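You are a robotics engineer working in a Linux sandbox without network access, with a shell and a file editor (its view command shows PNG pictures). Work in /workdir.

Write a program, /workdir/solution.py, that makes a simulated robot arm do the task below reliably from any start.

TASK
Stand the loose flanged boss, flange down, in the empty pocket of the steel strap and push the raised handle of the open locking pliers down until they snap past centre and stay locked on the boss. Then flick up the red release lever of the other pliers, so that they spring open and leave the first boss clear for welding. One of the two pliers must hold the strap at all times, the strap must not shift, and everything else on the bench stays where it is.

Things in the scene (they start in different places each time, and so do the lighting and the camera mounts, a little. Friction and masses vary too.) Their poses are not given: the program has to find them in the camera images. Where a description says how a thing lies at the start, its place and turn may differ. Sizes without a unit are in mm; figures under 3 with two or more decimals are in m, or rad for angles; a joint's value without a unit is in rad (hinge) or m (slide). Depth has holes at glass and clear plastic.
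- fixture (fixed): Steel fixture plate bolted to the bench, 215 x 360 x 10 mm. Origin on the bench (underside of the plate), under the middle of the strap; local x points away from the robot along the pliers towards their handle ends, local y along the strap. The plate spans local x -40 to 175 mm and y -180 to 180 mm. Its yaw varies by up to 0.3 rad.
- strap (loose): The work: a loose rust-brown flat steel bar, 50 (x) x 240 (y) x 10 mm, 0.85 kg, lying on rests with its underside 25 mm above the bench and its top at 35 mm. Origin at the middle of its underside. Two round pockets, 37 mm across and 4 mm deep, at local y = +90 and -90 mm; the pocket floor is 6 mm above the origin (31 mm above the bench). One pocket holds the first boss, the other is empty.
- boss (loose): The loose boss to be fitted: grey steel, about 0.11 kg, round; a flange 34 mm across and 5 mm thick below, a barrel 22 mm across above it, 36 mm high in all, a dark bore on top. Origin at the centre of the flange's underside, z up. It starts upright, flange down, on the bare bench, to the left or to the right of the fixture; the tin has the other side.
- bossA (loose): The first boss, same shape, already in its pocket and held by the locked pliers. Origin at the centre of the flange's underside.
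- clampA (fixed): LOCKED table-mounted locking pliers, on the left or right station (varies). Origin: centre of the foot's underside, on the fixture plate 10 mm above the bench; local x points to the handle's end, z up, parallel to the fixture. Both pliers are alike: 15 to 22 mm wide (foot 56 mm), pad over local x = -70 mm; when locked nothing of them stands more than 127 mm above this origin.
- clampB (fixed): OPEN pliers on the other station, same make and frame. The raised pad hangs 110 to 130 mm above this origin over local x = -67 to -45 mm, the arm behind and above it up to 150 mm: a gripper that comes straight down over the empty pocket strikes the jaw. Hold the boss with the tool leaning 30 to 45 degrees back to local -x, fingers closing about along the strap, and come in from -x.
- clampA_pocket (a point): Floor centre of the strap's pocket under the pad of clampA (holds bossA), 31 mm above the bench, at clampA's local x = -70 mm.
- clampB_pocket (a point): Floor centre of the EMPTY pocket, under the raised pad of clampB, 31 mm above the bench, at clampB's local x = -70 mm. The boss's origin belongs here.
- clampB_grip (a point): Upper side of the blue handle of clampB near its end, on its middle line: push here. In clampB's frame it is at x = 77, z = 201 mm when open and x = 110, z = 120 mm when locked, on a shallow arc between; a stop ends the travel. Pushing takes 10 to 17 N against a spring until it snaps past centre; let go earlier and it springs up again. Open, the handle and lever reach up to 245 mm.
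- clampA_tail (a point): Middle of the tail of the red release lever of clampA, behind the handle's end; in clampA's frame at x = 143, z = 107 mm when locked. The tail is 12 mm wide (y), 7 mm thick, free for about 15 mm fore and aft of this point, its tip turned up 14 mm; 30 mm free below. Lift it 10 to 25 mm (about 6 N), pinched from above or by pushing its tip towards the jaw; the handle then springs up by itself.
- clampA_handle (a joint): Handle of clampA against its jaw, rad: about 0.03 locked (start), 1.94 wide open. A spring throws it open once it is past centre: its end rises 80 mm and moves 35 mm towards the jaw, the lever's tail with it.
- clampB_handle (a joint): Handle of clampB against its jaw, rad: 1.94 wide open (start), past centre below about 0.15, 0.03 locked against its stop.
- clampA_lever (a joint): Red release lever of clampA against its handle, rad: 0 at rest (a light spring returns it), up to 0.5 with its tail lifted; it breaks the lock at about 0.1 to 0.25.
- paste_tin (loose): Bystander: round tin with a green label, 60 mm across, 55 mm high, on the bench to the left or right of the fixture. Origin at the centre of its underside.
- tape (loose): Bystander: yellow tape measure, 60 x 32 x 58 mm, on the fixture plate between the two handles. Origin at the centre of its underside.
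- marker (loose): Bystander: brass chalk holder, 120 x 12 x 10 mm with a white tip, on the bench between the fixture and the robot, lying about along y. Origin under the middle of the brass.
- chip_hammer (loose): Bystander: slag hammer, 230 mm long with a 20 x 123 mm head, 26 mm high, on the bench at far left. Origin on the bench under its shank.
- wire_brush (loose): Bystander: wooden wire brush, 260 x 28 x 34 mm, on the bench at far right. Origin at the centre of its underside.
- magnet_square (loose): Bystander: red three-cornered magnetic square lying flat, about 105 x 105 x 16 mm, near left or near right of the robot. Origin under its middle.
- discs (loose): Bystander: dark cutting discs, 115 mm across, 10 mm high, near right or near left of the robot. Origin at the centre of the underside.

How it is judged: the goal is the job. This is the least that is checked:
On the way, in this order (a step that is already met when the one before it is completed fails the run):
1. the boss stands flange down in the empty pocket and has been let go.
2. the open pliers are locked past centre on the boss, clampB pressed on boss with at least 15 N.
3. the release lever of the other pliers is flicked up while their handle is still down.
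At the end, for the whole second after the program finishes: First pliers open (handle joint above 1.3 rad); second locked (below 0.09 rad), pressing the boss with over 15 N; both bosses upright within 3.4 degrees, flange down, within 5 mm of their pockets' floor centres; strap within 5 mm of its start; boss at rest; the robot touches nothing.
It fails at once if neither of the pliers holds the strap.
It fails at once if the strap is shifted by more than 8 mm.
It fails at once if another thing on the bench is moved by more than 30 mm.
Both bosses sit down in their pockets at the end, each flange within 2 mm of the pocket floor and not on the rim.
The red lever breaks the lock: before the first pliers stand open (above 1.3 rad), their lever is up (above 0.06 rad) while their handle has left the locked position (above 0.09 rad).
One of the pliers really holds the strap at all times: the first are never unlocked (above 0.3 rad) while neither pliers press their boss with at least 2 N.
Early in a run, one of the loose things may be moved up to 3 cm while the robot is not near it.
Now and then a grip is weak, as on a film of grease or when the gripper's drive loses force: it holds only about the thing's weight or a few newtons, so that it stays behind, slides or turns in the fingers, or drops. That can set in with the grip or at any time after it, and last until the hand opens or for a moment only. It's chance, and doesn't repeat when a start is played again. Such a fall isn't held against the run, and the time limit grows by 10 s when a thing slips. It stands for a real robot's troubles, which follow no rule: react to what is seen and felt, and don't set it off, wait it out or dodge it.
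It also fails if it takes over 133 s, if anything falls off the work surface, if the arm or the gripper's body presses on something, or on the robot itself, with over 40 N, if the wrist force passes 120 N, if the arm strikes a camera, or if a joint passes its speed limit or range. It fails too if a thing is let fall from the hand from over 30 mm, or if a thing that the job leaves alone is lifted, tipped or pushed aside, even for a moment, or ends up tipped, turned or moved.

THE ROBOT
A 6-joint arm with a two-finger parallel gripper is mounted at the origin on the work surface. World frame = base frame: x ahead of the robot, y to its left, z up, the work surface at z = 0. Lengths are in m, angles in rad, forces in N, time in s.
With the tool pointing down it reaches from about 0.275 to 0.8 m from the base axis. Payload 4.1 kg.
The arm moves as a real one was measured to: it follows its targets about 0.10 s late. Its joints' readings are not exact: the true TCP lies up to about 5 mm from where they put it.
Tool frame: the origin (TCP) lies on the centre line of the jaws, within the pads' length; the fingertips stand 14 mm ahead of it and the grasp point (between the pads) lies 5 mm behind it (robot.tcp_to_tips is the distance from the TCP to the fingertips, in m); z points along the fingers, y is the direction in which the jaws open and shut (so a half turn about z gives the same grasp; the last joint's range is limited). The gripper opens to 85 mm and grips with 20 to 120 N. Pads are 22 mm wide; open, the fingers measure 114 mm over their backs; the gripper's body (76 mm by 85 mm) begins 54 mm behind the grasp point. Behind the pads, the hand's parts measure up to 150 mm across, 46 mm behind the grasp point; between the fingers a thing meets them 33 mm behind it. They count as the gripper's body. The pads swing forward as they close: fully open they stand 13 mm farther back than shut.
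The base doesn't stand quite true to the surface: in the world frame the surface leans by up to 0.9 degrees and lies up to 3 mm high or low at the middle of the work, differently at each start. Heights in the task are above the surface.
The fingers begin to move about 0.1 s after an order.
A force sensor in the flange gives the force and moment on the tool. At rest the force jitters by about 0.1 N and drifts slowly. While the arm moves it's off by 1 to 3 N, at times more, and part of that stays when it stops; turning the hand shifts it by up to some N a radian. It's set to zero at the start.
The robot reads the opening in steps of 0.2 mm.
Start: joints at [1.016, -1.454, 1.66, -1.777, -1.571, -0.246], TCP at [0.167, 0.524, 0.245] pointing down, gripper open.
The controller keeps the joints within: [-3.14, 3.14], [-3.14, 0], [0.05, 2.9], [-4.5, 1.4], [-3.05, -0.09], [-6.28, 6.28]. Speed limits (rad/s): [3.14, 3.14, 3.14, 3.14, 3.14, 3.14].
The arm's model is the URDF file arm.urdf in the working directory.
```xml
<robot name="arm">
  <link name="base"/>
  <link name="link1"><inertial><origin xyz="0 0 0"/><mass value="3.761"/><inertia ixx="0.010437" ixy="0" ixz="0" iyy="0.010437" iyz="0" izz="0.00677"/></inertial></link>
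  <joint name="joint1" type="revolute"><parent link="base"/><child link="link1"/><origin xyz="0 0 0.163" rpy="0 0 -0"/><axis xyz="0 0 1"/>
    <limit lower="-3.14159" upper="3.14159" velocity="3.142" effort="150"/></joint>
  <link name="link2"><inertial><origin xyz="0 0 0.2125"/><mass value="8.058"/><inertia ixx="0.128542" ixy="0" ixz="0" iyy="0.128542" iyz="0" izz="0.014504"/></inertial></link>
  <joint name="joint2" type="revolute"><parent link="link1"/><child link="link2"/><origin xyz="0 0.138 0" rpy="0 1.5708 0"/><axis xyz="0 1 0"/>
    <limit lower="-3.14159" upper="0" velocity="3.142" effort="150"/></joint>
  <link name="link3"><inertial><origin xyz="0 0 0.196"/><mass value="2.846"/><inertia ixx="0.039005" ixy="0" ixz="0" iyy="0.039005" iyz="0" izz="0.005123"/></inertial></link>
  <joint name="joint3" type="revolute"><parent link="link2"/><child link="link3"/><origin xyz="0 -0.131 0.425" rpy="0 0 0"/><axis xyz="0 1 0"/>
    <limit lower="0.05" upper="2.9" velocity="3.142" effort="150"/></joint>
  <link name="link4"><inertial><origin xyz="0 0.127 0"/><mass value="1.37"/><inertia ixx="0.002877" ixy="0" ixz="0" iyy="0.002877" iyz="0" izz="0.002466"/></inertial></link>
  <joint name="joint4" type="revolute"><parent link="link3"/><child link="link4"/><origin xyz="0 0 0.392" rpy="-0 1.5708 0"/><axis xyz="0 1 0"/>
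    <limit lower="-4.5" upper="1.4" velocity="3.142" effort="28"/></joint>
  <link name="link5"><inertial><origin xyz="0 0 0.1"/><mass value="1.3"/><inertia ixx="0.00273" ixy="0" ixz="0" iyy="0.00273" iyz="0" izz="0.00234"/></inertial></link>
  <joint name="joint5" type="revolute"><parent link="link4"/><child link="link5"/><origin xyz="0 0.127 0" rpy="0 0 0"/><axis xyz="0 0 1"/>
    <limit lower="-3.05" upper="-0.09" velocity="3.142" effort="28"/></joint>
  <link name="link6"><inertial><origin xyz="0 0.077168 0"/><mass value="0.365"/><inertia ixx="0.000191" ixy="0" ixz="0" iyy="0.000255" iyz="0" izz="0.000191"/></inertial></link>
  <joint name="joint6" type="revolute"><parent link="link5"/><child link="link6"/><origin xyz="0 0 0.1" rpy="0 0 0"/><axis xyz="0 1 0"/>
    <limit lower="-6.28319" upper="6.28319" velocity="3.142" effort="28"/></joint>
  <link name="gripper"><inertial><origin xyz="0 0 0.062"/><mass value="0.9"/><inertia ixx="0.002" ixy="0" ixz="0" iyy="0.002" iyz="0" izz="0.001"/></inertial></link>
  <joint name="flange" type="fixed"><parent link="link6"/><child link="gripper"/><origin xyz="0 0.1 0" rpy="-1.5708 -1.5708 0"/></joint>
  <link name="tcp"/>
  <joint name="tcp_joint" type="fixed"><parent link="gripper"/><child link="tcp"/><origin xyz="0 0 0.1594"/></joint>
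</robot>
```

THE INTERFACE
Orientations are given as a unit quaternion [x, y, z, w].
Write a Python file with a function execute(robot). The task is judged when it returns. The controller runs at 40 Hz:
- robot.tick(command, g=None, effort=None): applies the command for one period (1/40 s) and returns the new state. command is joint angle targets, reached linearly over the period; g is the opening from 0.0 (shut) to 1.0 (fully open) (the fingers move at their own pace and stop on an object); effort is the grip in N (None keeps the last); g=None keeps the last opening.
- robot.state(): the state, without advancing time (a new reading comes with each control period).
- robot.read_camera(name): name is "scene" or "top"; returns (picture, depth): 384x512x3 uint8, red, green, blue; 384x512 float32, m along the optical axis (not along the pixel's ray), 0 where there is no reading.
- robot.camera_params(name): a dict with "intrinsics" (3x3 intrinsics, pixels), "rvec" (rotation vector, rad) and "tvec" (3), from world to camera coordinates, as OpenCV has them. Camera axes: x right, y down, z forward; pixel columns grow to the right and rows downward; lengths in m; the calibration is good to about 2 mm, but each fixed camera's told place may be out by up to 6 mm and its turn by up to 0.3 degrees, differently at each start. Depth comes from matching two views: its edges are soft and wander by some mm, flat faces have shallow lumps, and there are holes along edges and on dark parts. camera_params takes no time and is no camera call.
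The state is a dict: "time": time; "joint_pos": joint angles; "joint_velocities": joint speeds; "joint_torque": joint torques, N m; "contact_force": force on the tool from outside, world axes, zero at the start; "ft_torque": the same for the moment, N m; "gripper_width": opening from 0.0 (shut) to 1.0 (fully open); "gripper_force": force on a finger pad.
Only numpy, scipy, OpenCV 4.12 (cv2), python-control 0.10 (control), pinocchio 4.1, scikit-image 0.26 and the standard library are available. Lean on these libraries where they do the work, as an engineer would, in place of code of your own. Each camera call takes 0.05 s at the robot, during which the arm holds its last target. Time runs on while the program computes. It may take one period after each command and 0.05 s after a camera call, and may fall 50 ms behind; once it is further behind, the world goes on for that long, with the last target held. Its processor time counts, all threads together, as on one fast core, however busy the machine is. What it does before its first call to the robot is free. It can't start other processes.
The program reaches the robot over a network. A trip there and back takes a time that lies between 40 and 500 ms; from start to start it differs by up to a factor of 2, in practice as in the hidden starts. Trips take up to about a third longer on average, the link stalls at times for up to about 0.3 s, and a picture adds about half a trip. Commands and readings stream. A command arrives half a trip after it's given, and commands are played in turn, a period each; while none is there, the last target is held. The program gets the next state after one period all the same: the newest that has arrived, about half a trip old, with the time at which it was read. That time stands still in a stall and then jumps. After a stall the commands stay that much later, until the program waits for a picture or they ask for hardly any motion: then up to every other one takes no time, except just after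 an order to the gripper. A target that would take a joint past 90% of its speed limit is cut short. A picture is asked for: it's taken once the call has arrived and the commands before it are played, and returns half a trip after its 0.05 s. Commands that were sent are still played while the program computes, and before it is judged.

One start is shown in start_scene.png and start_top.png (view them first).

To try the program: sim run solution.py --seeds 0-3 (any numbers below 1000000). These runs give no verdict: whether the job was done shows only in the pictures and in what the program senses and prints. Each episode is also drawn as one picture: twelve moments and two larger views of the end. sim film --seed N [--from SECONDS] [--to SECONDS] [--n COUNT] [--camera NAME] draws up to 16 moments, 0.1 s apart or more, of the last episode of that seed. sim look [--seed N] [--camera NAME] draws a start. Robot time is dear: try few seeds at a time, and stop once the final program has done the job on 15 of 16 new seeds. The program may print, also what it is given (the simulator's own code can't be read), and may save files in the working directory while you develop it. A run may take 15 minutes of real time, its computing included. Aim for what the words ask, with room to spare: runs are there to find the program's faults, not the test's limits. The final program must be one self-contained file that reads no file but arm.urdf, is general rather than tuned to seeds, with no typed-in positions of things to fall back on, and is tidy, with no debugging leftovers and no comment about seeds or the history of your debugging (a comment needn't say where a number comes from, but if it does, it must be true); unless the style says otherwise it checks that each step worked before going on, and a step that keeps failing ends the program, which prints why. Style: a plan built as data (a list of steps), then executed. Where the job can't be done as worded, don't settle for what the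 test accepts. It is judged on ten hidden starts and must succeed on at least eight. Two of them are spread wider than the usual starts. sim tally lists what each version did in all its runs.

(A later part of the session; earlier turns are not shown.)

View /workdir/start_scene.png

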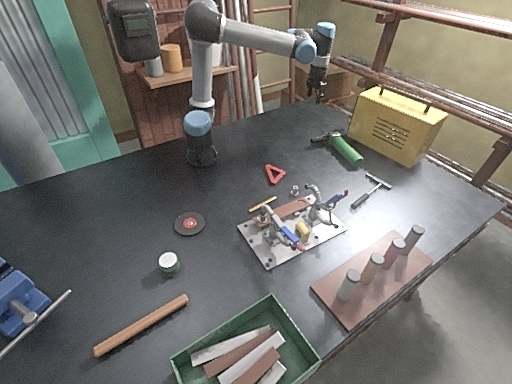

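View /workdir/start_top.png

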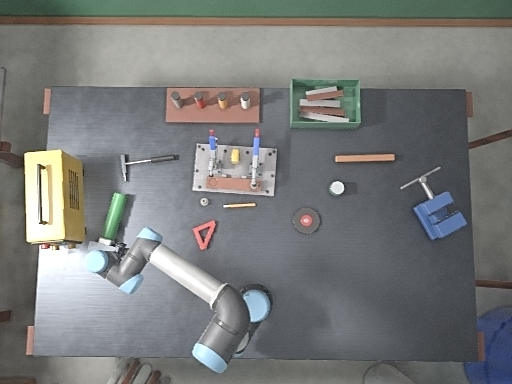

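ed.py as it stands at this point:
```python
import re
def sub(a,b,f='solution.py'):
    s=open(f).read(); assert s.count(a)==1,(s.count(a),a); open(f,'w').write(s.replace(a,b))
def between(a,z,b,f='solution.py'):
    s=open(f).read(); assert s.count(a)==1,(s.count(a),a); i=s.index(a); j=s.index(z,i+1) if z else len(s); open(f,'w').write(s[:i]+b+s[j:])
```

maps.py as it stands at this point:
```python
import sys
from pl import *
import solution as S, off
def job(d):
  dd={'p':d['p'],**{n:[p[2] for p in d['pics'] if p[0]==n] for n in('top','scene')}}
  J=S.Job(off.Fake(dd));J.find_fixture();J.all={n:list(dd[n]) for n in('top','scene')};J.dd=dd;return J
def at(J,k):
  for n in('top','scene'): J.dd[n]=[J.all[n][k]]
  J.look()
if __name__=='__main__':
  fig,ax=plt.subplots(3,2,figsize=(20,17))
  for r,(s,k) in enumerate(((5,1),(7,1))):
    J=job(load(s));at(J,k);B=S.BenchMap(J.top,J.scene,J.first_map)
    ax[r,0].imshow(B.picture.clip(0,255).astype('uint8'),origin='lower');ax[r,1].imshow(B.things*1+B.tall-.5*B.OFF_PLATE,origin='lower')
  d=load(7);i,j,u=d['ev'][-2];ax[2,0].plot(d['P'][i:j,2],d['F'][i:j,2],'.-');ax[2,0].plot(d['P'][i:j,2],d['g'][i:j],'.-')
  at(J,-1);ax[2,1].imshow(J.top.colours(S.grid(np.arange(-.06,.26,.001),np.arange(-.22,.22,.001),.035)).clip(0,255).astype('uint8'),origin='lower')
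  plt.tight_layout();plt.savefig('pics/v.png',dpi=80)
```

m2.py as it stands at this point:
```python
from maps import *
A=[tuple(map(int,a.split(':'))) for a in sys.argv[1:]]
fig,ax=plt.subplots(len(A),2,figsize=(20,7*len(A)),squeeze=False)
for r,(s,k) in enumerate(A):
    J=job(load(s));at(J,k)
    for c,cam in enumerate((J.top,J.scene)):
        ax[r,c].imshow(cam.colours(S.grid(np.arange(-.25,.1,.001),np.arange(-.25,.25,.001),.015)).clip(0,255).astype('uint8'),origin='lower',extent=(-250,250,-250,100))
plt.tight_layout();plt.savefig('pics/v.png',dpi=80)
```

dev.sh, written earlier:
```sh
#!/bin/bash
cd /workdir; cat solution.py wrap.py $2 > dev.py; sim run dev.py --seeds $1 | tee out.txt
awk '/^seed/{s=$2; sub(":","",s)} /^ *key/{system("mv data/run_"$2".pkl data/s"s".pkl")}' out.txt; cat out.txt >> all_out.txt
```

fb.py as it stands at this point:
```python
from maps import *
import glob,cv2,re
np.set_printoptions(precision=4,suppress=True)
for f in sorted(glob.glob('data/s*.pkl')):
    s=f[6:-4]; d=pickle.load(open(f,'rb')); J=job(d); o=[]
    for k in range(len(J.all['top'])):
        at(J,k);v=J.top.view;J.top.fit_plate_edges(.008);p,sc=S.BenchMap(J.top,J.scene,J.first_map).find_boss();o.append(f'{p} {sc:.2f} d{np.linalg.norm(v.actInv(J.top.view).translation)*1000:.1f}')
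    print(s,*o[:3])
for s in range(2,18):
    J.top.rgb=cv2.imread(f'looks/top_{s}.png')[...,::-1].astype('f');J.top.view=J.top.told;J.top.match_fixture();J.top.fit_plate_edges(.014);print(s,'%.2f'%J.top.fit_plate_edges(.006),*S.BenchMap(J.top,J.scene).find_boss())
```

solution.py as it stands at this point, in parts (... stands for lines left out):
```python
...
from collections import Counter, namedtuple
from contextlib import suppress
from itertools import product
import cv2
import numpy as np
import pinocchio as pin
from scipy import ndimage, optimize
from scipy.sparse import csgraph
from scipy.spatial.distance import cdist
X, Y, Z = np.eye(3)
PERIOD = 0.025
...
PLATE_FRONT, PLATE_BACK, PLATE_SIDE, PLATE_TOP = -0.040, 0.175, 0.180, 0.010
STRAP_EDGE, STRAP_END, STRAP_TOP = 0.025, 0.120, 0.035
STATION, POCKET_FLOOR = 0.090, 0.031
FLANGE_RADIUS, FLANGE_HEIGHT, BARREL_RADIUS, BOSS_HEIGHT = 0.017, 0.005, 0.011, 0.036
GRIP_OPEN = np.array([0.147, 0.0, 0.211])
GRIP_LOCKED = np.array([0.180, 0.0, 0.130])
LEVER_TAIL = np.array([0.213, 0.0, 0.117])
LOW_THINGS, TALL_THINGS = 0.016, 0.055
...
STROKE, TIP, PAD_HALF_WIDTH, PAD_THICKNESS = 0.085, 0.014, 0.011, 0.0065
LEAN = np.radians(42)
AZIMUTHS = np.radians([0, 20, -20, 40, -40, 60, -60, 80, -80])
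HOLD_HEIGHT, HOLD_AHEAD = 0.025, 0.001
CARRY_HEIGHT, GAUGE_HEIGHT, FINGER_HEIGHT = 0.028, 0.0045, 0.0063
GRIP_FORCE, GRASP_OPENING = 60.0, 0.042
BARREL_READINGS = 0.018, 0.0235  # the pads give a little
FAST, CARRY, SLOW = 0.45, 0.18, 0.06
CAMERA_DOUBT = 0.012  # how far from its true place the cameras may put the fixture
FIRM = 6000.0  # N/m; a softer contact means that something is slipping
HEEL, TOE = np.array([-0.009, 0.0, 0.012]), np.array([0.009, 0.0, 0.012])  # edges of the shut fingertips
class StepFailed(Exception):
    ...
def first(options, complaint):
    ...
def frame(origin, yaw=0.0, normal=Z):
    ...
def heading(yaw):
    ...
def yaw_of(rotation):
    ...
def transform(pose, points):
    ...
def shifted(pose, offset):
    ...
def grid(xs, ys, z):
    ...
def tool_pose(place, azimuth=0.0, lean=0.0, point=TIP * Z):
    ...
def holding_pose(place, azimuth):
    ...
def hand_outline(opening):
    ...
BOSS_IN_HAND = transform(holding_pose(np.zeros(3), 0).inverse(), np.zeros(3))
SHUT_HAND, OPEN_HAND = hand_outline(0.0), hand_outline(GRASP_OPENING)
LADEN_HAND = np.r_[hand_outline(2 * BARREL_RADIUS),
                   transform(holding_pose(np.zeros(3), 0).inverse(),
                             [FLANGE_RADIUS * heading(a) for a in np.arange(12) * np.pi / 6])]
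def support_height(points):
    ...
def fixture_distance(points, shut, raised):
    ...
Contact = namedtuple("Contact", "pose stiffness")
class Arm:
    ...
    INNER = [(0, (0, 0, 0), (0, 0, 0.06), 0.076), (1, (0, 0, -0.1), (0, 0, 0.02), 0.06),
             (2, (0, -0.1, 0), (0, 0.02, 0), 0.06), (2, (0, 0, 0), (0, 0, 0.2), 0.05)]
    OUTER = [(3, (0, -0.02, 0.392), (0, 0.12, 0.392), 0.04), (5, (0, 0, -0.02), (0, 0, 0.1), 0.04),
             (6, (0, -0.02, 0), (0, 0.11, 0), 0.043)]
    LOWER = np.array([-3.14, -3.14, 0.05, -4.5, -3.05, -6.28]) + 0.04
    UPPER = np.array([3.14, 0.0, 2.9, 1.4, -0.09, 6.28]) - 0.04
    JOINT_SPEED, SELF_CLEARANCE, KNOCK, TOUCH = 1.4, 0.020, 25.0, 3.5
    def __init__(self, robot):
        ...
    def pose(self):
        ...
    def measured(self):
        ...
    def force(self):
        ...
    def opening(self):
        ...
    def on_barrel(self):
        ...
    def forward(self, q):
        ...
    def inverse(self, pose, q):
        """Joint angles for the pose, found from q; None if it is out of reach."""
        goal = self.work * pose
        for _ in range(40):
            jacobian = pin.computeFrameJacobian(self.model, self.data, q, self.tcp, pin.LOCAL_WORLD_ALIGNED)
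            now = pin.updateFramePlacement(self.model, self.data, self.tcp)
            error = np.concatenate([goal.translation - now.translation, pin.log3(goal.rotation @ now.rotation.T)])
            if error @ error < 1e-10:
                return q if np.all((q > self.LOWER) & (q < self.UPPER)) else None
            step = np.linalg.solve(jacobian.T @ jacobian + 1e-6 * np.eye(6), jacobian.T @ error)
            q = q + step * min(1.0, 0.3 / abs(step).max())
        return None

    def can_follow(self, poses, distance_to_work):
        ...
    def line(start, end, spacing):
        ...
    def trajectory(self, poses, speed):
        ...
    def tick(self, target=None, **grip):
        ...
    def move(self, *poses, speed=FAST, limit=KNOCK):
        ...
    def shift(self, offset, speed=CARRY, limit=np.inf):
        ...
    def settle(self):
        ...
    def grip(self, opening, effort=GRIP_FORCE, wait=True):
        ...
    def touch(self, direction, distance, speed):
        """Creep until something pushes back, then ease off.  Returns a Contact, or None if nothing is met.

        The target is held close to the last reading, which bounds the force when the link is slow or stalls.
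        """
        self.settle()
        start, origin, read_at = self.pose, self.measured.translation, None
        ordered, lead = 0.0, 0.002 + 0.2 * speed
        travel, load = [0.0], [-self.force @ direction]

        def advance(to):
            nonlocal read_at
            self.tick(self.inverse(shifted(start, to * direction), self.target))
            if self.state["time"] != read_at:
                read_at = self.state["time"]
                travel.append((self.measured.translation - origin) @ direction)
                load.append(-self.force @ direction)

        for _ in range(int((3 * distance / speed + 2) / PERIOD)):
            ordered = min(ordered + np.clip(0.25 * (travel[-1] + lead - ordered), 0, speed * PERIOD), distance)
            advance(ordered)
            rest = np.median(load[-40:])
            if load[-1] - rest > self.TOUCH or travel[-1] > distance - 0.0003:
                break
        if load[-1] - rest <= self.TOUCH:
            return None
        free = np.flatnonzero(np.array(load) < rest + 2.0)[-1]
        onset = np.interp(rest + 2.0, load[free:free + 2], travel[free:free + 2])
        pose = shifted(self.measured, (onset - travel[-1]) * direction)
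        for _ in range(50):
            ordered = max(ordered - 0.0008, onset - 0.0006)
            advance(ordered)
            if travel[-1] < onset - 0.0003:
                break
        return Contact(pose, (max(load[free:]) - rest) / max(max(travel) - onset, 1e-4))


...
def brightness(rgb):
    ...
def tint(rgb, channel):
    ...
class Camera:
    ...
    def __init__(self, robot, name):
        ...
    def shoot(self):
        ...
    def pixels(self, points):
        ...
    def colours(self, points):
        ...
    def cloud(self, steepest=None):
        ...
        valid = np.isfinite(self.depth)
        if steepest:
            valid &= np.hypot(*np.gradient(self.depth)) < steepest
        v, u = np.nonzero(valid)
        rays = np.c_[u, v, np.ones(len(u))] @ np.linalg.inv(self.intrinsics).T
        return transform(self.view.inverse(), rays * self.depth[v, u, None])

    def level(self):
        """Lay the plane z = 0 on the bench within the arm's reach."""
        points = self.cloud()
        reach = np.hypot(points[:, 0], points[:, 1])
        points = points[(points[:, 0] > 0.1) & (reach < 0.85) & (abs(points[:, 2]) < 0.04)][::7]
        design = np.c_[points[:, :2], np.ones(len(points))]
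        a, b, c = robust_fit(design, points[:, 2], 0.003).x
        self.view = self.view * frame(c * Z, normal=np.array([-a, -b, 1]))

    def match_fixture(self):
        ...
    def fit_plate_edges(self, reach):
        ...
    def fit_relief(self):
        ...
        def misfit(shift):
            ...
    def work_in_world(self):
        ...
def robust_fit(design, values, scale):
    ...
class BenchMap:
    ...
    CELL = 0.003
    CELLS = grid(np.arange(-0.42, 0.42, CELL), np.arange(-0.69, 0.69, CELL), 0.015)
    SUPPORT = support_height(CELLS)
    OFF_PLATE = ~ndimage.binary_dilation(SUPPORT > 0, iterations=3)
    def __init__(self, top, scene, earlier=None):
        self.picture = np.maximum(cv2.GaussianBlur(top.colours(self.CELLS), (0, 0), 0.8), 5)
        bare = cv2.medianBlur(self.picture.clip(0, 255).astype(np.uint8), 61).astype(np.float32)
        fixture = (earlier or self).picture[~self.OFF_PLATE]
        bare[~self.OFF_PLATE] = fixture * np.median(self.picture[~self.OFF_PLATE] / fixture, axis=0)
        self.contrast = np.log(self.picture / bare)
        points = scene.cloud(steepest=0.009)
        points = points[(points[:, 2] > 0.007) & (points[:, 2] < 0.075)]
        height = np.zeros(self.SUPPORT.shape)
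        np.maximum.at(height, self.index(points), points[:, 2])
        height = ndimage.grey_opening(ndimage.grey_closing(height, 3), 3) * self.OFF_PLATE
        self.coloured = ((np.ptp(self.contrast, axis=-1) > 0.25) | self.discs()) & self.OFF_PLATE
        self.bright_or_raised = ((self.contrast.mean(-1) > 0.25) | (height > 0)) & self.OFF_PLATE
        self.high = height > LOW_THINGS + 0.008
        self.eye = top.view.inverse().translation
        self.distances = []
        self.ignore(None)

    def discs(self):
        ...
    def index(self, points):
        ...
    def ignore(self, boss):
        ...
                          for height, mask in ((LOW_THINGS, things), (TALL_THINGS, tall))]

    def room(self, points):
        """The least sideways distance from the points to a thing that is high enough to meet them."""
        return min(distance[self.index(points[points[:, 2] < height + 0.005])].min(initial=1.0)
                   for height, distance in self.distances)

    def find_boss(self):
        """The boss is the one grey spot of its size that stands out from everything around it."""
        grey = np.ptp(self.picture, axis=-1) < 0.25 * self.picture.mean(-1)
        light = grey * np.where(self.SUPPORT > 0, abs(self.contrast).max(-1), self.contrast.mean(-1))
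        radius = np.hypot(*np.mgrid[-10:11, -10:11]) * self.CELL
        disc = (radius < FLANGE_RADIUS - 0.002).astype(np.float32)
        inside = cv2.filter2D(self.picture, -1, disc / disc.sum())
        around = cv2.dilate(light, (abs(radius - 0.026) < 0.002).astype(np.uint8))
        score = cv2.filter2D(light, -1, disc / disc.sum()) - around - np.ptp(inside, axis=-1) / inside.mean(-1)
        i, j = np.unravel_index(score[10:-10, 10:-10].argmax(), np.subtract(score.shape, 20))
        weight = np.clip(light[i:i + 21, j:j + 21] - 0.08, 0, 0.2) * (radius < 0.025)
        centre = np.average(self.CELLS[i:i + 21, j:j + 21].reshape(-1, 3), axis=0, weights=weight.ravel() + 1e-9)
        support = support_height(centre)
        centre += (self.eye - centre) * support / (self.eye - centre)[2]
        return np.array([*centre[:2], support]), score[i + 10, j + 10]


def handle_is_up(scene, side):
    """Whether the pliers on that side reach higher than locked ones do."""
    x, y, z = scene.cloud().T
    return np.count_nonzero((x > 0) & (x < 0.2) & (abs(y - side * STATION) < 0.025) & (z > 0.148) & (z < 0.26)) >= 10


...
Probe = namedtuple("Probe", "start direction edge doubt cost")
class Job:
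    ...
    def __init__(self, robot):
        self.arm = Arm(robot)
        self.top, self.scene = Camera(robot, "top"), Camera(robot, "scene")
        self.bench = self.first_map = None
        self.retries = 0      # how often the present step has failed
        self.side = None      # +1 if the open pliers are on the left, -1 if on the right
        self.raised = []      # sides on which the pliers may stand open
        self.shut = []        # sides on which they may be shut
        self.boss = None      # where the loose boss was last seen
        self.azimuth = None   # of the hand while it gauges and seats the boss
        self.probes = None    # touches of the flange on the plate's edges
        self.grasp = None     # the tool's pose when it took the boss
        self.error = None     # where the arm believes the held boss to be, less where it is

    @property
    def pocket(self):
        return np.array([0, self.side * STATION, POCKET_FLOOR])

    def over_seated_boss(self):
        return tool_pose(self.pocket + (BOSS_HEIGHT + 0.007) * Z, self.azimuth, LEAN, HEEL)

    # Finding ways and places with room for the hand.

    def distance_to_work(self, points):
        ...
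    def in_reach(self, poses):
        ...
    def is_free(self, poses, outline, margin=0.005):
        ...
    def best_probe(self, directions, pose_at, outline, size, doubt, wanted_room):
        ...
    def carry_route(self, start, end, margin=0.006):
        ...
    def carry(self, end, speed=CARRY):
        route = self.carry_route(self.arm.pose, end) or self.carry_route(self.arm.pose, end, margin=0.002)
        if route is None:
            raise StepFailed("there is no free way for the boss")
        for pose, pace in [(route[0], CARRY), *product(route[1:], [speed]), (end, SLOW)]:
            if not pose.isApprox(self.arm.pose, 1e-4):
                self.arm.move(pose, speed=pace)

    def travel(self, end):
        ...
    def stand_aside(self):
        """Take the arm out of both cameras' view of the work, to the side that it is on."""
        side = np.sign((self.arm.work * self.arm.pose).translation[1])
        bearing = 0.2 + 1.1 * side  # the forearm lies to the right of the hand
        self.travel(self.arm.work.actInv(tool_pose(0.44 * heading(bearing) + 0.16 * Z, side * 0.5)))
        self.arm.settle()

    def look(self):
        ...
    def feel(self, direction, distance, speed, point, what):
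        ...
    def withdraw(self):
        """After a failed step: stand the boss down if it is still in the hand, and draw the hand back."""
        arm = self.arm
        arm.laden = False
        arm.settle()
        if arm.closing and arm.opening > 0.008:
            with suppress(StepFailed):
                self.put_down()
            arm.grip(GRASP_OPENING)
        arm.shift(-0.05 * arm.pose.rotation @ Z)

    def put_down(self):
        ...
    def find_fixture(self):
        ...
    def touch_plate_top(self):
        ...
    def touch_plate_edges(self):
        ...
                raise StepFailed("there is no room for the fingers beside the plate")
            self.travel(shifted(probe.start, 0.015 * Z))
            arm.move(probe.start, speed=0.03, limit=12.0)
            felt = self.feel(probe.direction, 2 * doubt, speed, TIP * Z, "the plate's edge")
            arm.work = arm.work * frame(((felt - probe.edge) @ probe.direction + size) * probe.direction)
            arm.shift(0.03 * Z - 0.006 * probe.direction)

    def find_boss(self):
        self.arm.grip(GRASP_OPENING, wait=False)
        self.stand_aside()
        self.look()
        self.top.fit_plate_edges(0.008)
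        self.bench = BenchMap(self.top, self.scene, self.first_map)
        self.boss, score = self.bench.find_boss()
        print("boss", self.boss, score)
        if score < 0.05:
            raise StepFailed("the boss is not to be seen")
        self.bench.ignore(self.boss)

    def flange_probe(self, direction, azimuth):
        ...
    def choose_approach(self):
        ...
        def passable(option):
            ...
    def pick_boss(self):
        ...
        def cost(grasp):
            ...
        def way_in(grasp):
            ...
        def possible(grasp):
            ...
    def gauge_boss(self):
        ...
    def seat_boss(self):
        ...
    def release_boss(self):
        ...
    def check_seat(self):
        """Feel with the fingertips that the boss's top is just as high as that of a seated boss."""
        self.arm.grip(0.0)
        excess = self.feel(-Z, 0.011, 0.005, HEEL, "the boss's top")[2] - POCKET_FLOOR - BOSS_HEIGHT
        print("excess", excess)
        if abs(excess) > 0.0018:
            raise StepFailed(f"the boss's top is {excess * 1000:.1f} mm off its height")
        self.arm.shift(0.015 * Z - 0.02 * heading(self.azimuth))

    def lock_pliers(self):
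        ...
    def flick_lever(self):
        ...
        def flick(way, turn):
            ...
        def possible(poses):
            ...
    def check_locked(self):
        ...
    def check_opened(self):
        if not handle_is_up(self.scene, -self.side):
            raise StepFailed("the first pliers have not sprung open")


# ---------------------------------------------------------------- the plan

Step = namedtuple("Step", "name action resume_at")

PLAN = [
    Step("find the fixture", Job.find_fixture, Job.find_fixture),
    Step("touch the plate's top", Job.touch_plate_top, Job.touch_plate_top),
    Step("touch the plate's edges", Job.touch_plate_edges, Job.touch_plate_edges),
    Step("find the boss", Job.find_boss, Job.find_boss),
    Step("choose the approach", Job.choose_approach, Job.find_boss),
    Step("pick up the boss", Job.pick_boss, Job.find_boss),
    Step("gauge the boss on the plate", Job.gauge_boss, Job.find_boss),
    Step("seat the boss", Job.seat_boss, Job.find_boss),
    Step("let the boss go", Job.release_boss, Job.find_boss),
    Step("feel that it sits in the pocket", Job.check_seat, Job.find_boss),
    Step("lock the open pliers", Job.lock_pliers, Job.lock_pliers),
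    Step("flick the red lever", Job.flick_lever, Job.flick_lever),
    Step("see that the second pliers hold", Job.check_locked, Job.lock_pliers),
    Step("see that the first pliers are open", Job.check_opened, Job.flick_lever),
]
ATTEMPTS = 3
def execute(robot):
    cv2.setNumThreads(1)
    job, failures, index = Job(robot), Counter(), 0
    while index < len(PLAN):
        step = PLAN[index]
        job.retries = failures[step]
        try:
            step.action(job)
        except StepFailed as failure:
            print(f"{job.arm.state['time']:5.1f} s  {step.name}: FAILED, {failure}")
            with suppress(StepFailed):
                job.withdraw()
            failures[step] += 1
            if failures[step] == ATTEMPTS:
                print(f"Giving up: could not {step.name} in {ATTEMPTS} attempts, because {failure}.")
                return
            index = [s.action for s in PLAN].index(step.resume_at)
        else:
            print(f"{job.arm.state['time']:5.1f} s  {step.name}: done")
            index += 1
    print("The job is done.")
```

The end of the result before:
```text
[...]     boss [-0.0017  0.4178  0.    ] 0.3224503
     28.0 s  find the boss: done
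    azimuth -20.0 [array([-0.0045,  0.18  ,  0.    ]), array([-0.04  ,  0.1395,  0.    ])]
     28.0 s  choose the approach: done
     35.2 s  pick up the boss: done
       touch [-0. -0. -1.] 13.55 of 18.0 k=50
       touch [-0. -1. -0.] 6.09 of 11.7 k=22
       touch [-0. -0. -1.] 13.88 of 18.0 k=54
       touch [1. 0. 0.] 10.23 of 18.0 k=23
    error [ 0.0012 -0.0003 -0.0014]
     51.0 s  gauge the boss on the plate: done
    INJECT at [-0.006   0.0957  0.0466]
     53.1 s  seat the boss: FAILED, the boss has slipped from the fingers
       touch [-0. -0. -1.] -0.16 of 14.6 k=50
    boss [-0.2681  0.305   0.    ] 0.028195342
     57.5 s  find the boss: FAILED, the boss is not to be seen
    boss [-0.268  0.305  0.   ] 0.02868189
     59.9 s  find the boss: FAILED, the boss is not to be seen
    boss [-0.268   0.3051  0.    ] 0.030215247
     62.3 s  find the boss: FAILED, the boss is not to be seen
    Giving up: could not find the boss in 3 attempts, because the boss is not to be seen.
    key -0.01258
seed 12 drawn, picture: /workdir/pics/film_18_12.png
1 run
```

```bash
cd /workdir; python - <<'E'
from ed import *
sub('        self.eye = top.view.inverse().translation\n','')
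between('''    def find_boss(self):
        """The boss''','def handle_is_up','''    def boss_candidates(self, top, scene):
        """Places where a boss may stand, as (score, place), best first.

        From above it is a dark bore in a light ring, on a lone grey spot; from the side it stands in the way.
        """
        radius = np.hypot(*np.mgrid[-10:11, -10:11]) * self.CELL
        disc = (radius < FLANGE_RADIUS - 0.002).astype(np.float32)
        grey = np.ptp(self.picture, axis=-1) < 0.25 * self.picture.mean(-1)
        light = grey * np.where(self.SUPPORT > 0, abs(self.contrast).max(-1), self.contrast.mean(-1))
        spot = cv2.filter2D(light, -1, disc / disc.sum())
        lone = spot - cv2.dilate(light * self.OFF_PLATE, (abs(radius - 0.026) < 0.002).astype(np.uint8))
        sharp = brightness(top.colours(self.CELLS))
        bore = cv2.erode(sharp, (abs(radius - 0.0075) < 0.0012).astype(np.uint8)) - sharp
        in_reach = np.linalg.norm(transform(top.work_in_world(), self.CELLS)[..., :2], axis=-1) < 0.8
        peaks = (bore == ndimage.maximum_filter(bore, 5)) & (bore > 0.15) & grey & in_reach
        lone, eye, candidates = ndimage.maximum_filter(lone, 5), top.view.inverse().translation, []
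        for i, j in np.argwhere((peaks & (self.OFF_PLATE | (spot > 0.08)))[2:-2, 2:-2]) + 2:
            near = np.s_[i - 1:i + 2, j - 1:j + 2]
            weights = (sharp[near].max() - sharp[near]).ravel() + 1e-6
            ray = np.average(self.CELLS[near].reshape(-1, 3), axis=0, weights=weights) - eye
            for support in (STRAP_TOP, PLATE_TOP, 0.0):
                place = eye + ray * (support + BOSS_HEIGHT - eye[2]) / ray[2] - BOSS_HEIGHT * Z
                if support_height(place) >= support:
                    break
            seen = scene.evidence(place + 0.025 * Z)
            candidates.append((lone[i, j] + 0.6 * min(bore[i, j], 0.6) + 0.25 * seen, place))
        return sorted(candidates, key=lambda candidate: -candidate[0])


''')
sub('''    def level(self):''','''    def evidence(self, point):
        """+1 if the depth shows something at the point, -1 if it shows through, 0 if it is hidden or unread."""
        u, v = np.rint(self.pixels(point)).astype(int)
        beyond = self.depth[v - 1:v + 2, u - 1:u + 2] - transform(self.view, point)[2]
        nearest = beyond[np.isfinite(beyond)].min(initial=np.inf)
        if np.isinf(nearest) or nearest < -0.035:
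            return 0
        return 1 if nearest < 0.018 else -1

    def level(self):''')
between('        self.boss, score =','        self.bench.ignore(self.boss)','''        first_boss = self.pocket * [1, -1, 1]
        self.boss = first((place for score, place in self.bench.boss_candidates(self.top, self.scene)
                           if score > 0.35 and np.linalg.norm(place - first_boss) > 0.03),
                          "no standing boss is to be seen; it may have fallen over")
        print("boss", self.boss)
''')
sub('        self.top.fit_plate_edges(0.008)\n','')
E
cat > fb.py <<'E'
from maps import *
import glob,cv2,re
np.set_printoptions(precision=4,suppress=True)
show=lambda C:' | '.join(f'{s:.2f} {p}' for s,p in C[:3])
for f in sorted(glob.glob('data/s*.pkl')):
    s=f[6:-4]; d=pickle.load(open(f,'rb')); J=job(d)
    for k in range(1,min(4,len(J.all['top']))):
        at(J,k);print(s,k,show(S.BenchMap(J.top,J.scene,J.first_map).boss_candidates(J.top,J.scene)))
J.scene.evidence=lambda p:0
for s in range(2,18):
    J.top.rgb=cv2.imread(f'looks/top_{s}.png')[...,::-1].astype('f');J.top.view=J.top.told;J.top.match_fixture();J.top.fit_plate_edges(.014);print(s,show(S.BenchMap(J.top,J.scene).boss_candidates(J.top,J.scene)))
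E
python fb.py; cat > dbg.py <<'E'
from maps import *
from solution import *
d=load(9);J=job(d);J.arm.work=pin.SE3(d['work']);at(J,2);J.find_boss();J.choose_approach()
for a in AZIMUTHS:
    g=holding_pose(J.boss,a);P=transform(g,OPEN_HAND);print(round(np.degrees(a)),J.bench.room(P),J.distance_to_work(P),J.in_reach([g]),J.in_reach([shifted(g,.04*Z-.025*heading(a))]))
E
python dbg.py; python m2.py 9:2 12:3
```

View /workdir/pics/v.png

```text
12 1 0.92 [0.0011 0.4154 0.    ] | 0.42 [ 0.1379 -0.3893  0.    ] | 0.33 [-0.2094  0.5498  0.    ]
12 2 0.96 [-0.003   0.4186  0.    ] | 0.44 [ 0.138  -0.3893  0.    ] | 0.35 [-0.2094  0.5501  0.    ]
12 3 0.95 [-0.0009  0.0916  0.035 ] | 0.88 [0.0159 0.0915 0.035 ] | 0.43 [ 0.1379 -0.3892  0.    ]
2 1 1.11 [0.0337 0.2776 0.    ] | 0.53 [-0.1813  0.6687  0.    ] | 0.29 [-0.2253 -0.1836  0.    ]
2 2 1.01 [-0.0085  0.0899  0.035 ] | 0.88 [-0.0011 -0.0905  0.035 ] | 0.77 [ 0.0915 -0.0694  0.01  ]
3 1 1.07 [ 0.0773 -0.3019  0.    ] | 0.43 [-0.1393  0.5342  0.    ] | 0.31 [-0.0946 -0.3373  0.    ]
5 1 1.11 [-0.3001 -0.3057  0.    ] | 0.71 [-0.0077  0.0941  0.035 ] | 0.48 [-0.083  -0.0895  0.    ]
5 2 1.11 [-0.3001 -0.3058  0.    ] | 0.29 [-0.0859  0.0417  0.    ] | 0.27 [-0.1337 -0.5076  0.    ]
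5 3 0.95 [-0.0004  0.0899  0.035 ] | 0.86 [0.0807 0.0795 0.01  ] | 0.82 [-0.0073 -0.0891  0.035 ]
6 1 1.25 [-0.0225  0.463   0.    ] | 0.71 [0.1409 0.1493 0.01  ] | 0.64 [0.093  0.1092 0.01  ]
6 2 0.97 [0.0161 0.0881 0.035 ] | 0.93 [-0.0007  0.0907  0.035 ] | 0.65 [0.0468 0.1095 0.01  ]
7 1 1.03 [-0.0637  0.2188  0.    ] | 0.31 [-0.1314  0.1114  0.    ] | 0.29 [ 0.1994 -0.4194  0.    ]
7 2 0.97 [ 0.0001 -0.0894  0.035 ] | 0.78 [ 0.021  -0.0811  0.035 ] | 0.77 [ 0.0922 -0.1083  0.01  ]
8 1 1.24 [-0.0015  0.2319  0.    ] | 0.45 [0.0042 0.6062 0.    ] | 0.30 [-0.1124 -0.2819  0.    ]
8 2 0.90 [-0.0001  0.0901  0.035 ] | 0.84 [ 0.021  -0.0873  0.035 ] | 0.80 [-0.0091 -0.0903  0.035 ]
9 1 0.86 [-0.1304  0.4481  0.    ] | 0.28 [-0.074   0.6201  0.    ] | 0.27 [-0.1959 -0.3062  0.    ]
9 2 1.18 [-0.0588 -0.0287  0.    ] | 0.71 [ 0.047  -0.1095  0.01  ] | 0.43 [-0.0467 -0.0143  0.    ]
9 3 1.18 [-0.0588 -0.0287  0.    ] | 0.35 [-0.0882  0.0857  0.    ] | 0.29 [-0.3802 -0.0177  0.    ]
2 0.87 [0.0181 0.2691 0.    ] | 0.06 [0.1225 0.1881 0.    ] | 0.03 [-0.2254 -0.1847  0.    ]
3 0.84 [ 0.0561 -0.2976  0.    ] | 0.06 [-0.0963 -0.3395  0.    ] | 0.03 [0.0598 0.3618 0.    ]
4 0.53 [-0.0127  0.3558  0.    ] | 0.35 [-0.0205  0.3417  0.    ] | 0.13 [-0.1445  0.633   0.    ]
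5 0.96 [-0.2855 -0.3296  0.    ] | 0.56 [-0.0883  0.0394  0.    ] | 0.55 [-0.1074  0.0391  0.    ]
6 0.97 [-0.047   0.4641  0.    ] | 0.13 [ 0.2027 -0.0879  0.    ] | 0.13 [-0.3719  0.6596  0.    ]
7 0.78 [-0.0528  0.2319  0.    ] | 0.50 [-0.0596  0.2195  0.    ] | 0.25 [0.204 0.088 0.   ]
8 1.03 [-0.0157  0.2315  0.    ] | 0.28 [-0.095  -0.0741  0.    ] | 0.18 [0.1073 0.1875 0.    ]
9 0.68 [-0.143   0.4348  0.    ] | 0.57 [-0.0888  0.0891  0.    ] | 0.49 [-0.1514  0.4248  0.    ]
10 0.65 [-0.1796  0.4776  0.    ] | 0.53 [-0.184   0.4634  0.    ] | 0.48 [-0.083   0.0435  0.    ]
11 0.62 [-0.0354  0.3136  0.    ] | 0.27 [-0.1065  0.033   0.    ] | 0.22 [-0.0757 -0.0793  0.    ]
12 0.64 [0.0136 0.4069 0.    ] | 0.22 [-0.305  0.671  0.   ] | 0.19 [-0.0916 -0.0485  0.    ]
13 0.49 [-0.0432  0.657   0.    ] | 0.46 [0.0686 0.2405 0.    ] | 0.19 [-0.0712 -0.0915  0.    ]
14 0.95 [ 0.0905 -0.2463  0.    ] | 0.69 [ 0.0783 -0.2433  0.    ] | 0.35 [-0.1014  0.0391  0.    ]
15 0.53 [-0.062   0.3098  0.    ] | 0.43 [-0.0757  0.0561  0.    ] | 0.36 [-0.0765  0.0472  0.    ]
16 0.64 [-0.1608  0.3101  0.    ] | 0.15 [0.2002 0.0942 0.    ] | 0.10 [-0.2646  0.0881  0.    ]
17 0.76 [0.0084 0.3802 0.    ] | 0.53 [-0.0789  0.0625  0.    ] | 0.48 [-0.0789  0.0507  0.    ]
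boss [-5.88086114e-02 -2.87395767e-02  3.46944695e-17]
azimuth -40.0 [array([-0.00454545, -0.18      ,  0.        ]), array([-0.04 , -0.093,  0.   ])]
0 0.003 0.01726618980946692 False False
20 0.00948683298050514 0.008858265958708693 False False
-20 0.003 0.008858265958708686 False False
40 0.003 0.0034597219934875308 True True
-40 0.00948683298050514 0.0034597219934875273 True True
60 0.0 0.00040266269972519947 True True
-60 0.0 0.00040266269972519947 True True
80 0.0 0.0 True True
-80 0.0 0.0 False True
```

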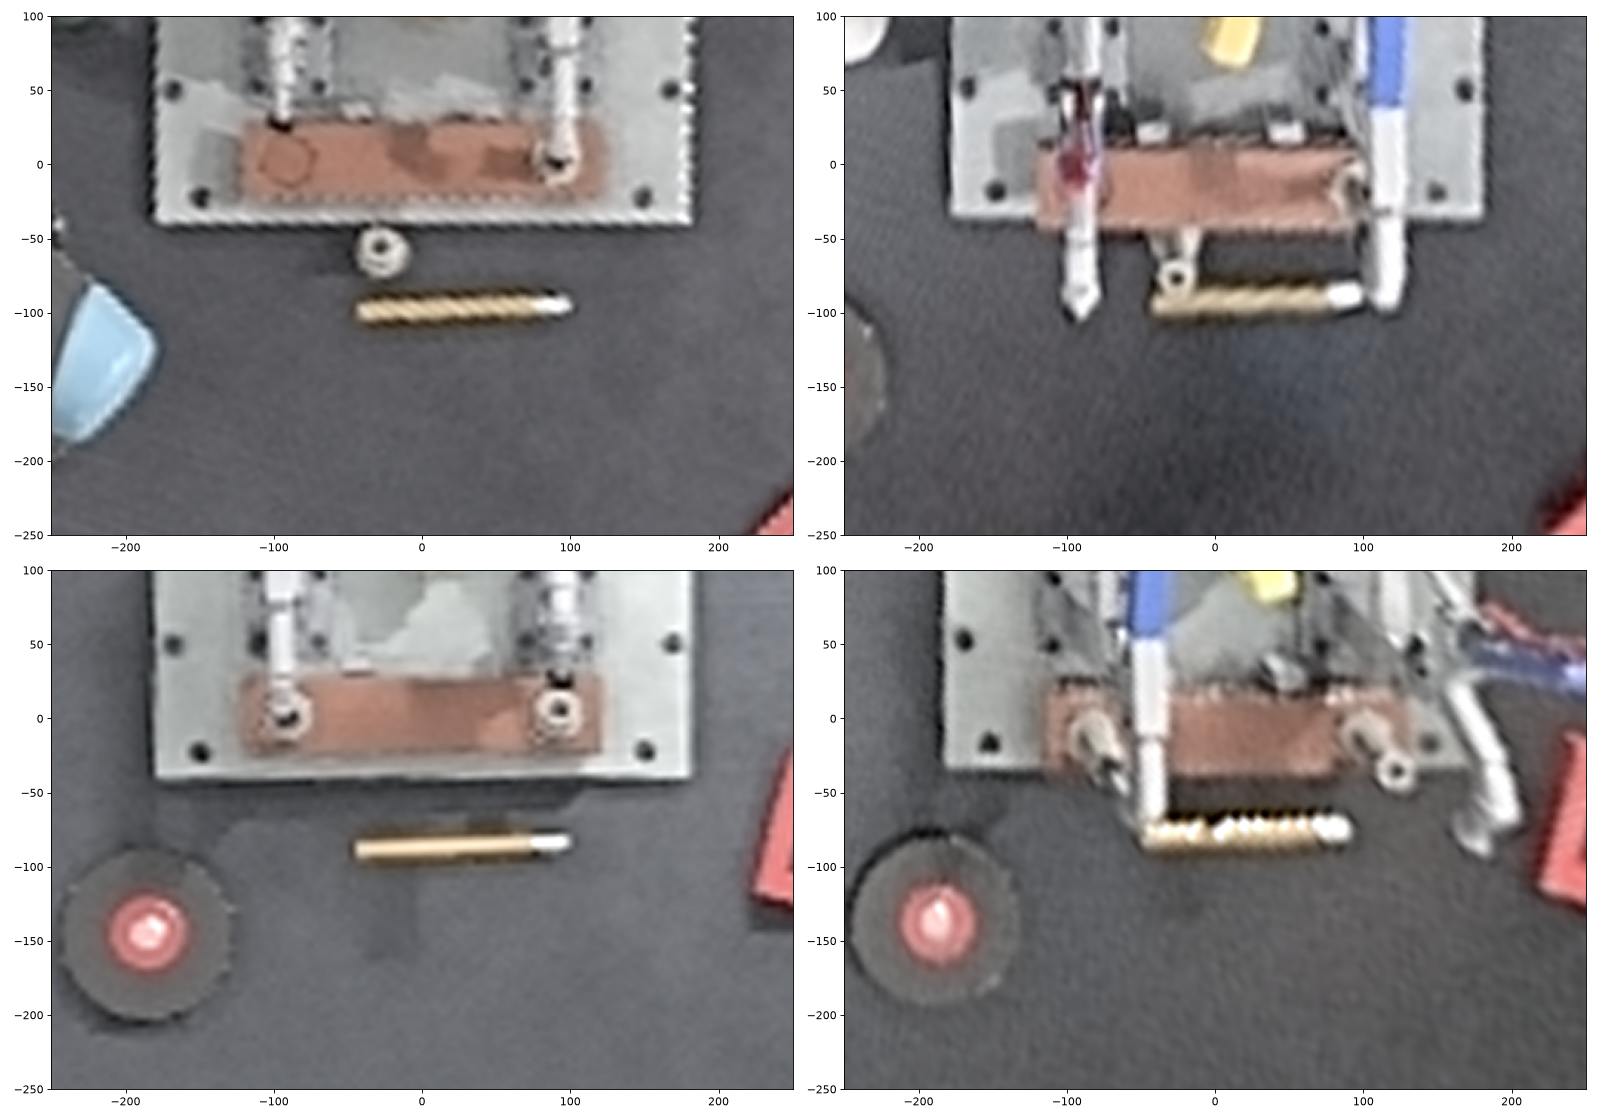

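```bash
cd /workdir; python - <<'E'
from ed import *
sub('''        sharp = brightness''','''        colour = cv2.filter2D(self.picture, -1, disc / disc.sum())
        lone -= 1.5 * np.ptp(colour, axis=-1) / colour.mean(-1)
        sharp = brightness''')
sub('lone, eye, candidates = ndimage.maximum_filter(lone, 5), top','eye, candidates = top')
sub('''            candidates.append((lone[i, j] + 0.6''','''            ray = place + 0.015 * Z - eye
            middle = self.index(eye + ray * (self.CELLS[0, 0, 2] - eye[2]) / ray[2])
            candidates.append((lone[middle] + 0.6''')
between('        first_boss =','        self.bench.ignore(self.boss)','''
        def plausible(place):
            if not place[2]:
                return True
            return (self.let_go_at is not None and np.linalg.norm((place - self.let_go_at)[:2]) < 0.1
                    and self.distance_to_work(place + BOSS_HEIGHT * Z) > BARREL_RADIUS)

        candidates = self.bench.boss_candidates(self.top, self.scene)
        self.boss = first((place for score, place in candidates if score > 0.25 and plausible(place)),
                          "no standing boss is to be seen; it may have fallen over")
        print("boss", self.boss, candidates[0][0])
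''')
sub('''        arm.settle()
        if arm.closing and''','''        arm.settle()
        if arm.closing and self.grasp is not None and''')
sub('''        arm.shift(-0.05 * arm.pose.rotation @ Z)''','''        if self.grasp is not None and arm.pose.translation[2] < 0.12:
            self.let_go_at = arm.pose.translation
        arm.shift(0.03 * Z - 0.01 * arm.pose.rotation @ Z)''')
sub('''        self.error = None ''','''        self.let_go_at = None  # where the hand was when it last lost the boss or put it down
        self.badly_seated = False
        self.error = None ''')
sub('''    def over_seated_boss''','''    def boss_needs_moving(self):
        """False if the boss has slipped into the pocket by itself, and no touch has said otherwise."""
        return self.badly_seated or np.linalg.norm((self.boss - self.pocket)[:2]) > 0.003

    def over_seated_boss''')
sub('''        self.arm.grip(0.0)
        excess''','''        start = self.over_seated_boss()
        if not start.isApprox(self.arm.pose, 1e-3):
            self.travel(shifted(start, -0.025 * heading(self.azimuth)))
            self.arm.move(start, speed=SLOW)
        self.arm.grip(0.0)
        self.badly_seated = True
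        excess''')
s=open('solution.py').read().replace('badly_seated','seat_felt').replace('and no touch has said otherwise','and its seat is still to be felt');open('solution.py','w').write(s)
sub('Step = namedtuple("Step", "name action resume_at")','''# After a failure the plan goes on at `resume_at`.  A step is left out while `needed` says no.
Step = namedtuple("Step", "name action resume_at needed", defaults=[lambda job: True])''')
for a in('pick','gauge','seat','release'): sub(f'Job.{a}_boss, Job.find_boss)',f'Job.{a}_boss, Job.find_boss, Job.boss_needs_moving)')
sub('''        job.retries = failures[step]
''','''        if not step.needed(job):
            index += 1
            continue
        job.retries = failures[step]
''')
sub('''                return None
            route = [0]''','''                return self.carry_route(start, end, 0.002) if margin > 0.002 else None
            route = [0]''')
sub(' or self.carry_route(self.arm.pose, end, margin=0.002)','')
E
python fb.py | cut -c1-110;  ./dev.sh 9 i1.py;  ./dev.sh 12 i2.py
```

```text
12 1 0.87 [0.0011 0.4154 0.    ] | 0.18 [-0.1364 -0.2423  0.    ] | 0.17 [-0.2094  0.5498  0.    ]
12 2 0.92 [-0.003   0.4186  0.    ] | 0.19 [-0.1363 -0.2423  0.    ] | 0.18 [-0.2094  0.5501  0.    ]
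12 3 0.76 [-0.0009  0.0916  0.035 ] | 0.62 [0.0159 0.0915 0.035 ] | 0.17 [-0.2094  0.5498  0.    ]
2 1 1.07 [0.0337 0.2776 0.    ] | 0.22 [-0.2253 -0.1836  0.    ] | 0.13 [-0.2112 -0.1797  0.    ]
2 2 0.74 [ 0.0915 -0.0694  0.01  ] | 0.70 [-0.0085  0.0899  0.035 ] | 0.66 [0.0919 0.0694 0.01  ]
3 1 0.90 [ 0.0773 -0.3019  0.    ] | 0.28 [-0.0946 -0.3373  0.    ] | 0.09 [0.0601 0.3614 0.    ]
5 1 0.98 [-0.3001 -0.3057  0.    ] | 0.44 [-0.0077  0.0941  0.035 ] | 0.27 [-0.083  -0.0895  0.    ]
5 2 0.98 [-0.3001 -0.3058  0.    ] | 0.14 [-0.0859  0.0417  0.    ] | 0.10 [-0.0707  0.1934  0.    ]
5 3 0.79 [0.0807 0.0795 0.01  ] | 0.75 [-0.0004  0.0899  0.035 ] | 0.67 [ 0.0901 -0.1097  0.01  ]
6 1 1.19 [-0.0225  0.463   0.    ] | 0.66 [0.1409 0.1493 0.01  ] | 0.59 [0.093  0.1092 0.01  ]
6 2 0.77 [0.0161 0.0881 0.035 ] | 0.61 [-0.0007  0.0907  0.035 ] | 0.57 [0.0929 0.1091 0.01  ]
7 1 0.98 [-0.0637  0.2188  0.    ] | 0.20 [-0.1314  0.1114  0.    ] | 0.05 [ 0.1994 -0.4194  0.    ]
7 2 0.66 [ 0.0922 -0.1083  0.01  ] | 0.65 [ 0.0001 -0.0894  0.035 ] | 0.52 [0.0774 0.0826 0.01  ]
8 1 1.15 [-0.0015  0.2319  0.    ] | 0.26 [-0.1124 -0.2819  0.    ] | 0.20 [0.0854 0.5297 0.    ]
8 2 0.73 [ 0.093  -0.1085  0.01  ] | 0.73 [ 0.021  -0.0873  0.035 ] | 0.61 [-0.0001  0.0901  0.035 ]
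9 1 0.78 [-0.1304  0.4481  0.    ] | 0.20 [-0.1959 -0.3062  0.    ] | 0.03 [-0.0152  0.4847  0.    ]
9 2 1.05 [-0.0588 -0.0287  0.    ] | 0.68 [ 0.047  -0.1095  0.01  ] | 0.26 [-0.0882  0.0858  0.    ]
9 3 1.05 [-0.0588 -0.0287  0.    ] | 0.25 [-0.0882  0.0857  0.    ] | 0.09 [-0.0152  0.4845  0.    ]
2 0.81 [0.0181 0.2691 0.    ] | -0.02 [0.1225 0.1881 0.    ] | -0.05 [-0.2943 -0.127   0.    ]
3 0.75 [ 0.0561 -0.2976  0.    ] | 0.03 [-0.0963 -0.3395  0.    ] | -0.09 [-0.1573 -0.3703  0.    ]
4 0.44 [-0.0127  0.3558  0.    ] | 0.02 [-0.1094 -0.2588  0.    ] | -0.08 [-0.0538  0.5856  0.    ]
5 0.88 [-0.2855 -0.3296  0.    ] | 0.32 [-0.0883  0.0394  0.    ] | 0.26 [-0.1074  0.0391  0.    ]
6 0.91 [-0.047   0.4641  0.    ] | -0.03 [-0.3378  0.5918  0.    ] | -0.06 [-0.3407  0.5508  0.    ]
7 0.74 [-0.0528  0.2319  0.    ] | 0.02 [-0.134   0.1127  0.    ] | -0.07 [-0.4102  0.3799  0.    ]
8 0.91 [-0.0157  0.2315  0.    ] | 0.11 [-0.199  -0.3172  0.    ] | 0.10 [-0.095  -0.0741  0.    ]
9 0.61 [-0.143   0.4348  0.    ] | 0.04 [-0.2099 -0.27    0.    ] | -0.03 [-0.2107 -0.2828  0.    ]
10 0.60 [-0.1796  0.4776  0.    ] | 0.38 [-0.083   0.0435  0.    ] | -0.05 [-0.2567  0.1895  0.    ]
11 0.56 [-0.0354  0.3136  0.    ] | -0.01 [-0.0757 -0.0793  0.    ] | -0.02 [-0.1574 -0.2554  0.    ]
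12 0.60 [0.0136 0.4069 0.    ] | 0.08 [-0.305  0.671  0.   ] | 0.08 [-0.2025 -0.1635  0.    ]
13 0.43 [0.0686 0.2405 0.    ] | -0.07 [-0.0467  0.2092  0.    ] | -0.08 [-0.1031  0.2702  0.    ]
14 0.88 [ 0.0905 -0.2463  0.    ] | 0.00 [-0.1094  0.6598  0.    ] | -0.05 [-0.1842 -0.2344  0.    ]
15 0.48 [-0.062   0.3098  0.    ] | 0.07 [-0.0765  0.0472  0.    ] | -0.02 [-0.2069  0.297   0.    ]
16 0.59 [-0.1608  0.3101  0.    ] | -0.03 [-0.2646  0.0881  0.    ] | -0.09 [-0.3907  0.1209  0.    ]
17 0.73 [0.0084 0.3802 0.    ] | -0.01 [-0.1009 -0.0712  0.    ] | -0.07 [0.0956 0.187  0.    ]
seed 9: ran (32.15 s, 0.51 s of it while the program computed)
  peaks (forces smoothed over 0.04 s; joint_speed as a share of its limit): {'wrist_N': 77.66, 'joint_speed': 0.45}
  printed:
      0.0 s  find the fixture: done
       touch [-0. -0. -1.] 14.11 of 30.0 k=73
      9.4 s  touch the plate's top: done
       touch [0. 1. 0.] 7.30 of 24.0 k=25
       touch [1. 0. 0.] 11.59 of 24.0 k=40
     20.9 s  touch the plate's edges: done
     22.4 s  find the boss: FAILED, no standing boss is to be seen; it may have fallen over
     25.5 s  find the boss: FAILED, no standing boss is to be seen; it may have fallen over
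     28.5 s  find the boss: FAILED, no standing boss is to be seen; it may have fallen over
    Giving up: could not find the boss in 3 attempts, because no standing boss is to be seen; it may have fallen over.
    key 0.00287
seed 9 drawn, picture: /workdir/pics/film_19_9.png
1 run
seed 12: ran (26.39 s, 0.46 s of it while the program computed)
  peaks (forces smoothed over 0.04 s; joint_speed as a share of its limit): {'wrist_N': 31.82, 'joint_speed': 0.45}
  printed:
      0.0 s  find the fixture: done
       touch [-0. -0. -1.] 6.28 of 30.0 k=57
      5.7 s  touch the plate's top: done
       touch [-0. -1. -0.] 16.23 of 24.0 k=23
       touch [1. 0. 0.] 11.31 of 24.0 k=35
     17.0 s  touch the plate's edges: done
     18.7 s  find the boss: FAILED, no standing boss is to be seen; it may have fallen over
     21.1 s  find the boss: FAILED, no standing boss is to be seen; it may have fallen over
     23.4 s  find the boss: FAILED, no standing boss is to be seen; it may have fallen over
    Giving up: could not find the boss in 3 attempts, because no standing boss is to be seen; it may have fallen over.
    key -0.01258
seed 12 drawn, picture: /workdir/pics/film_20_12.png
1 run
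```

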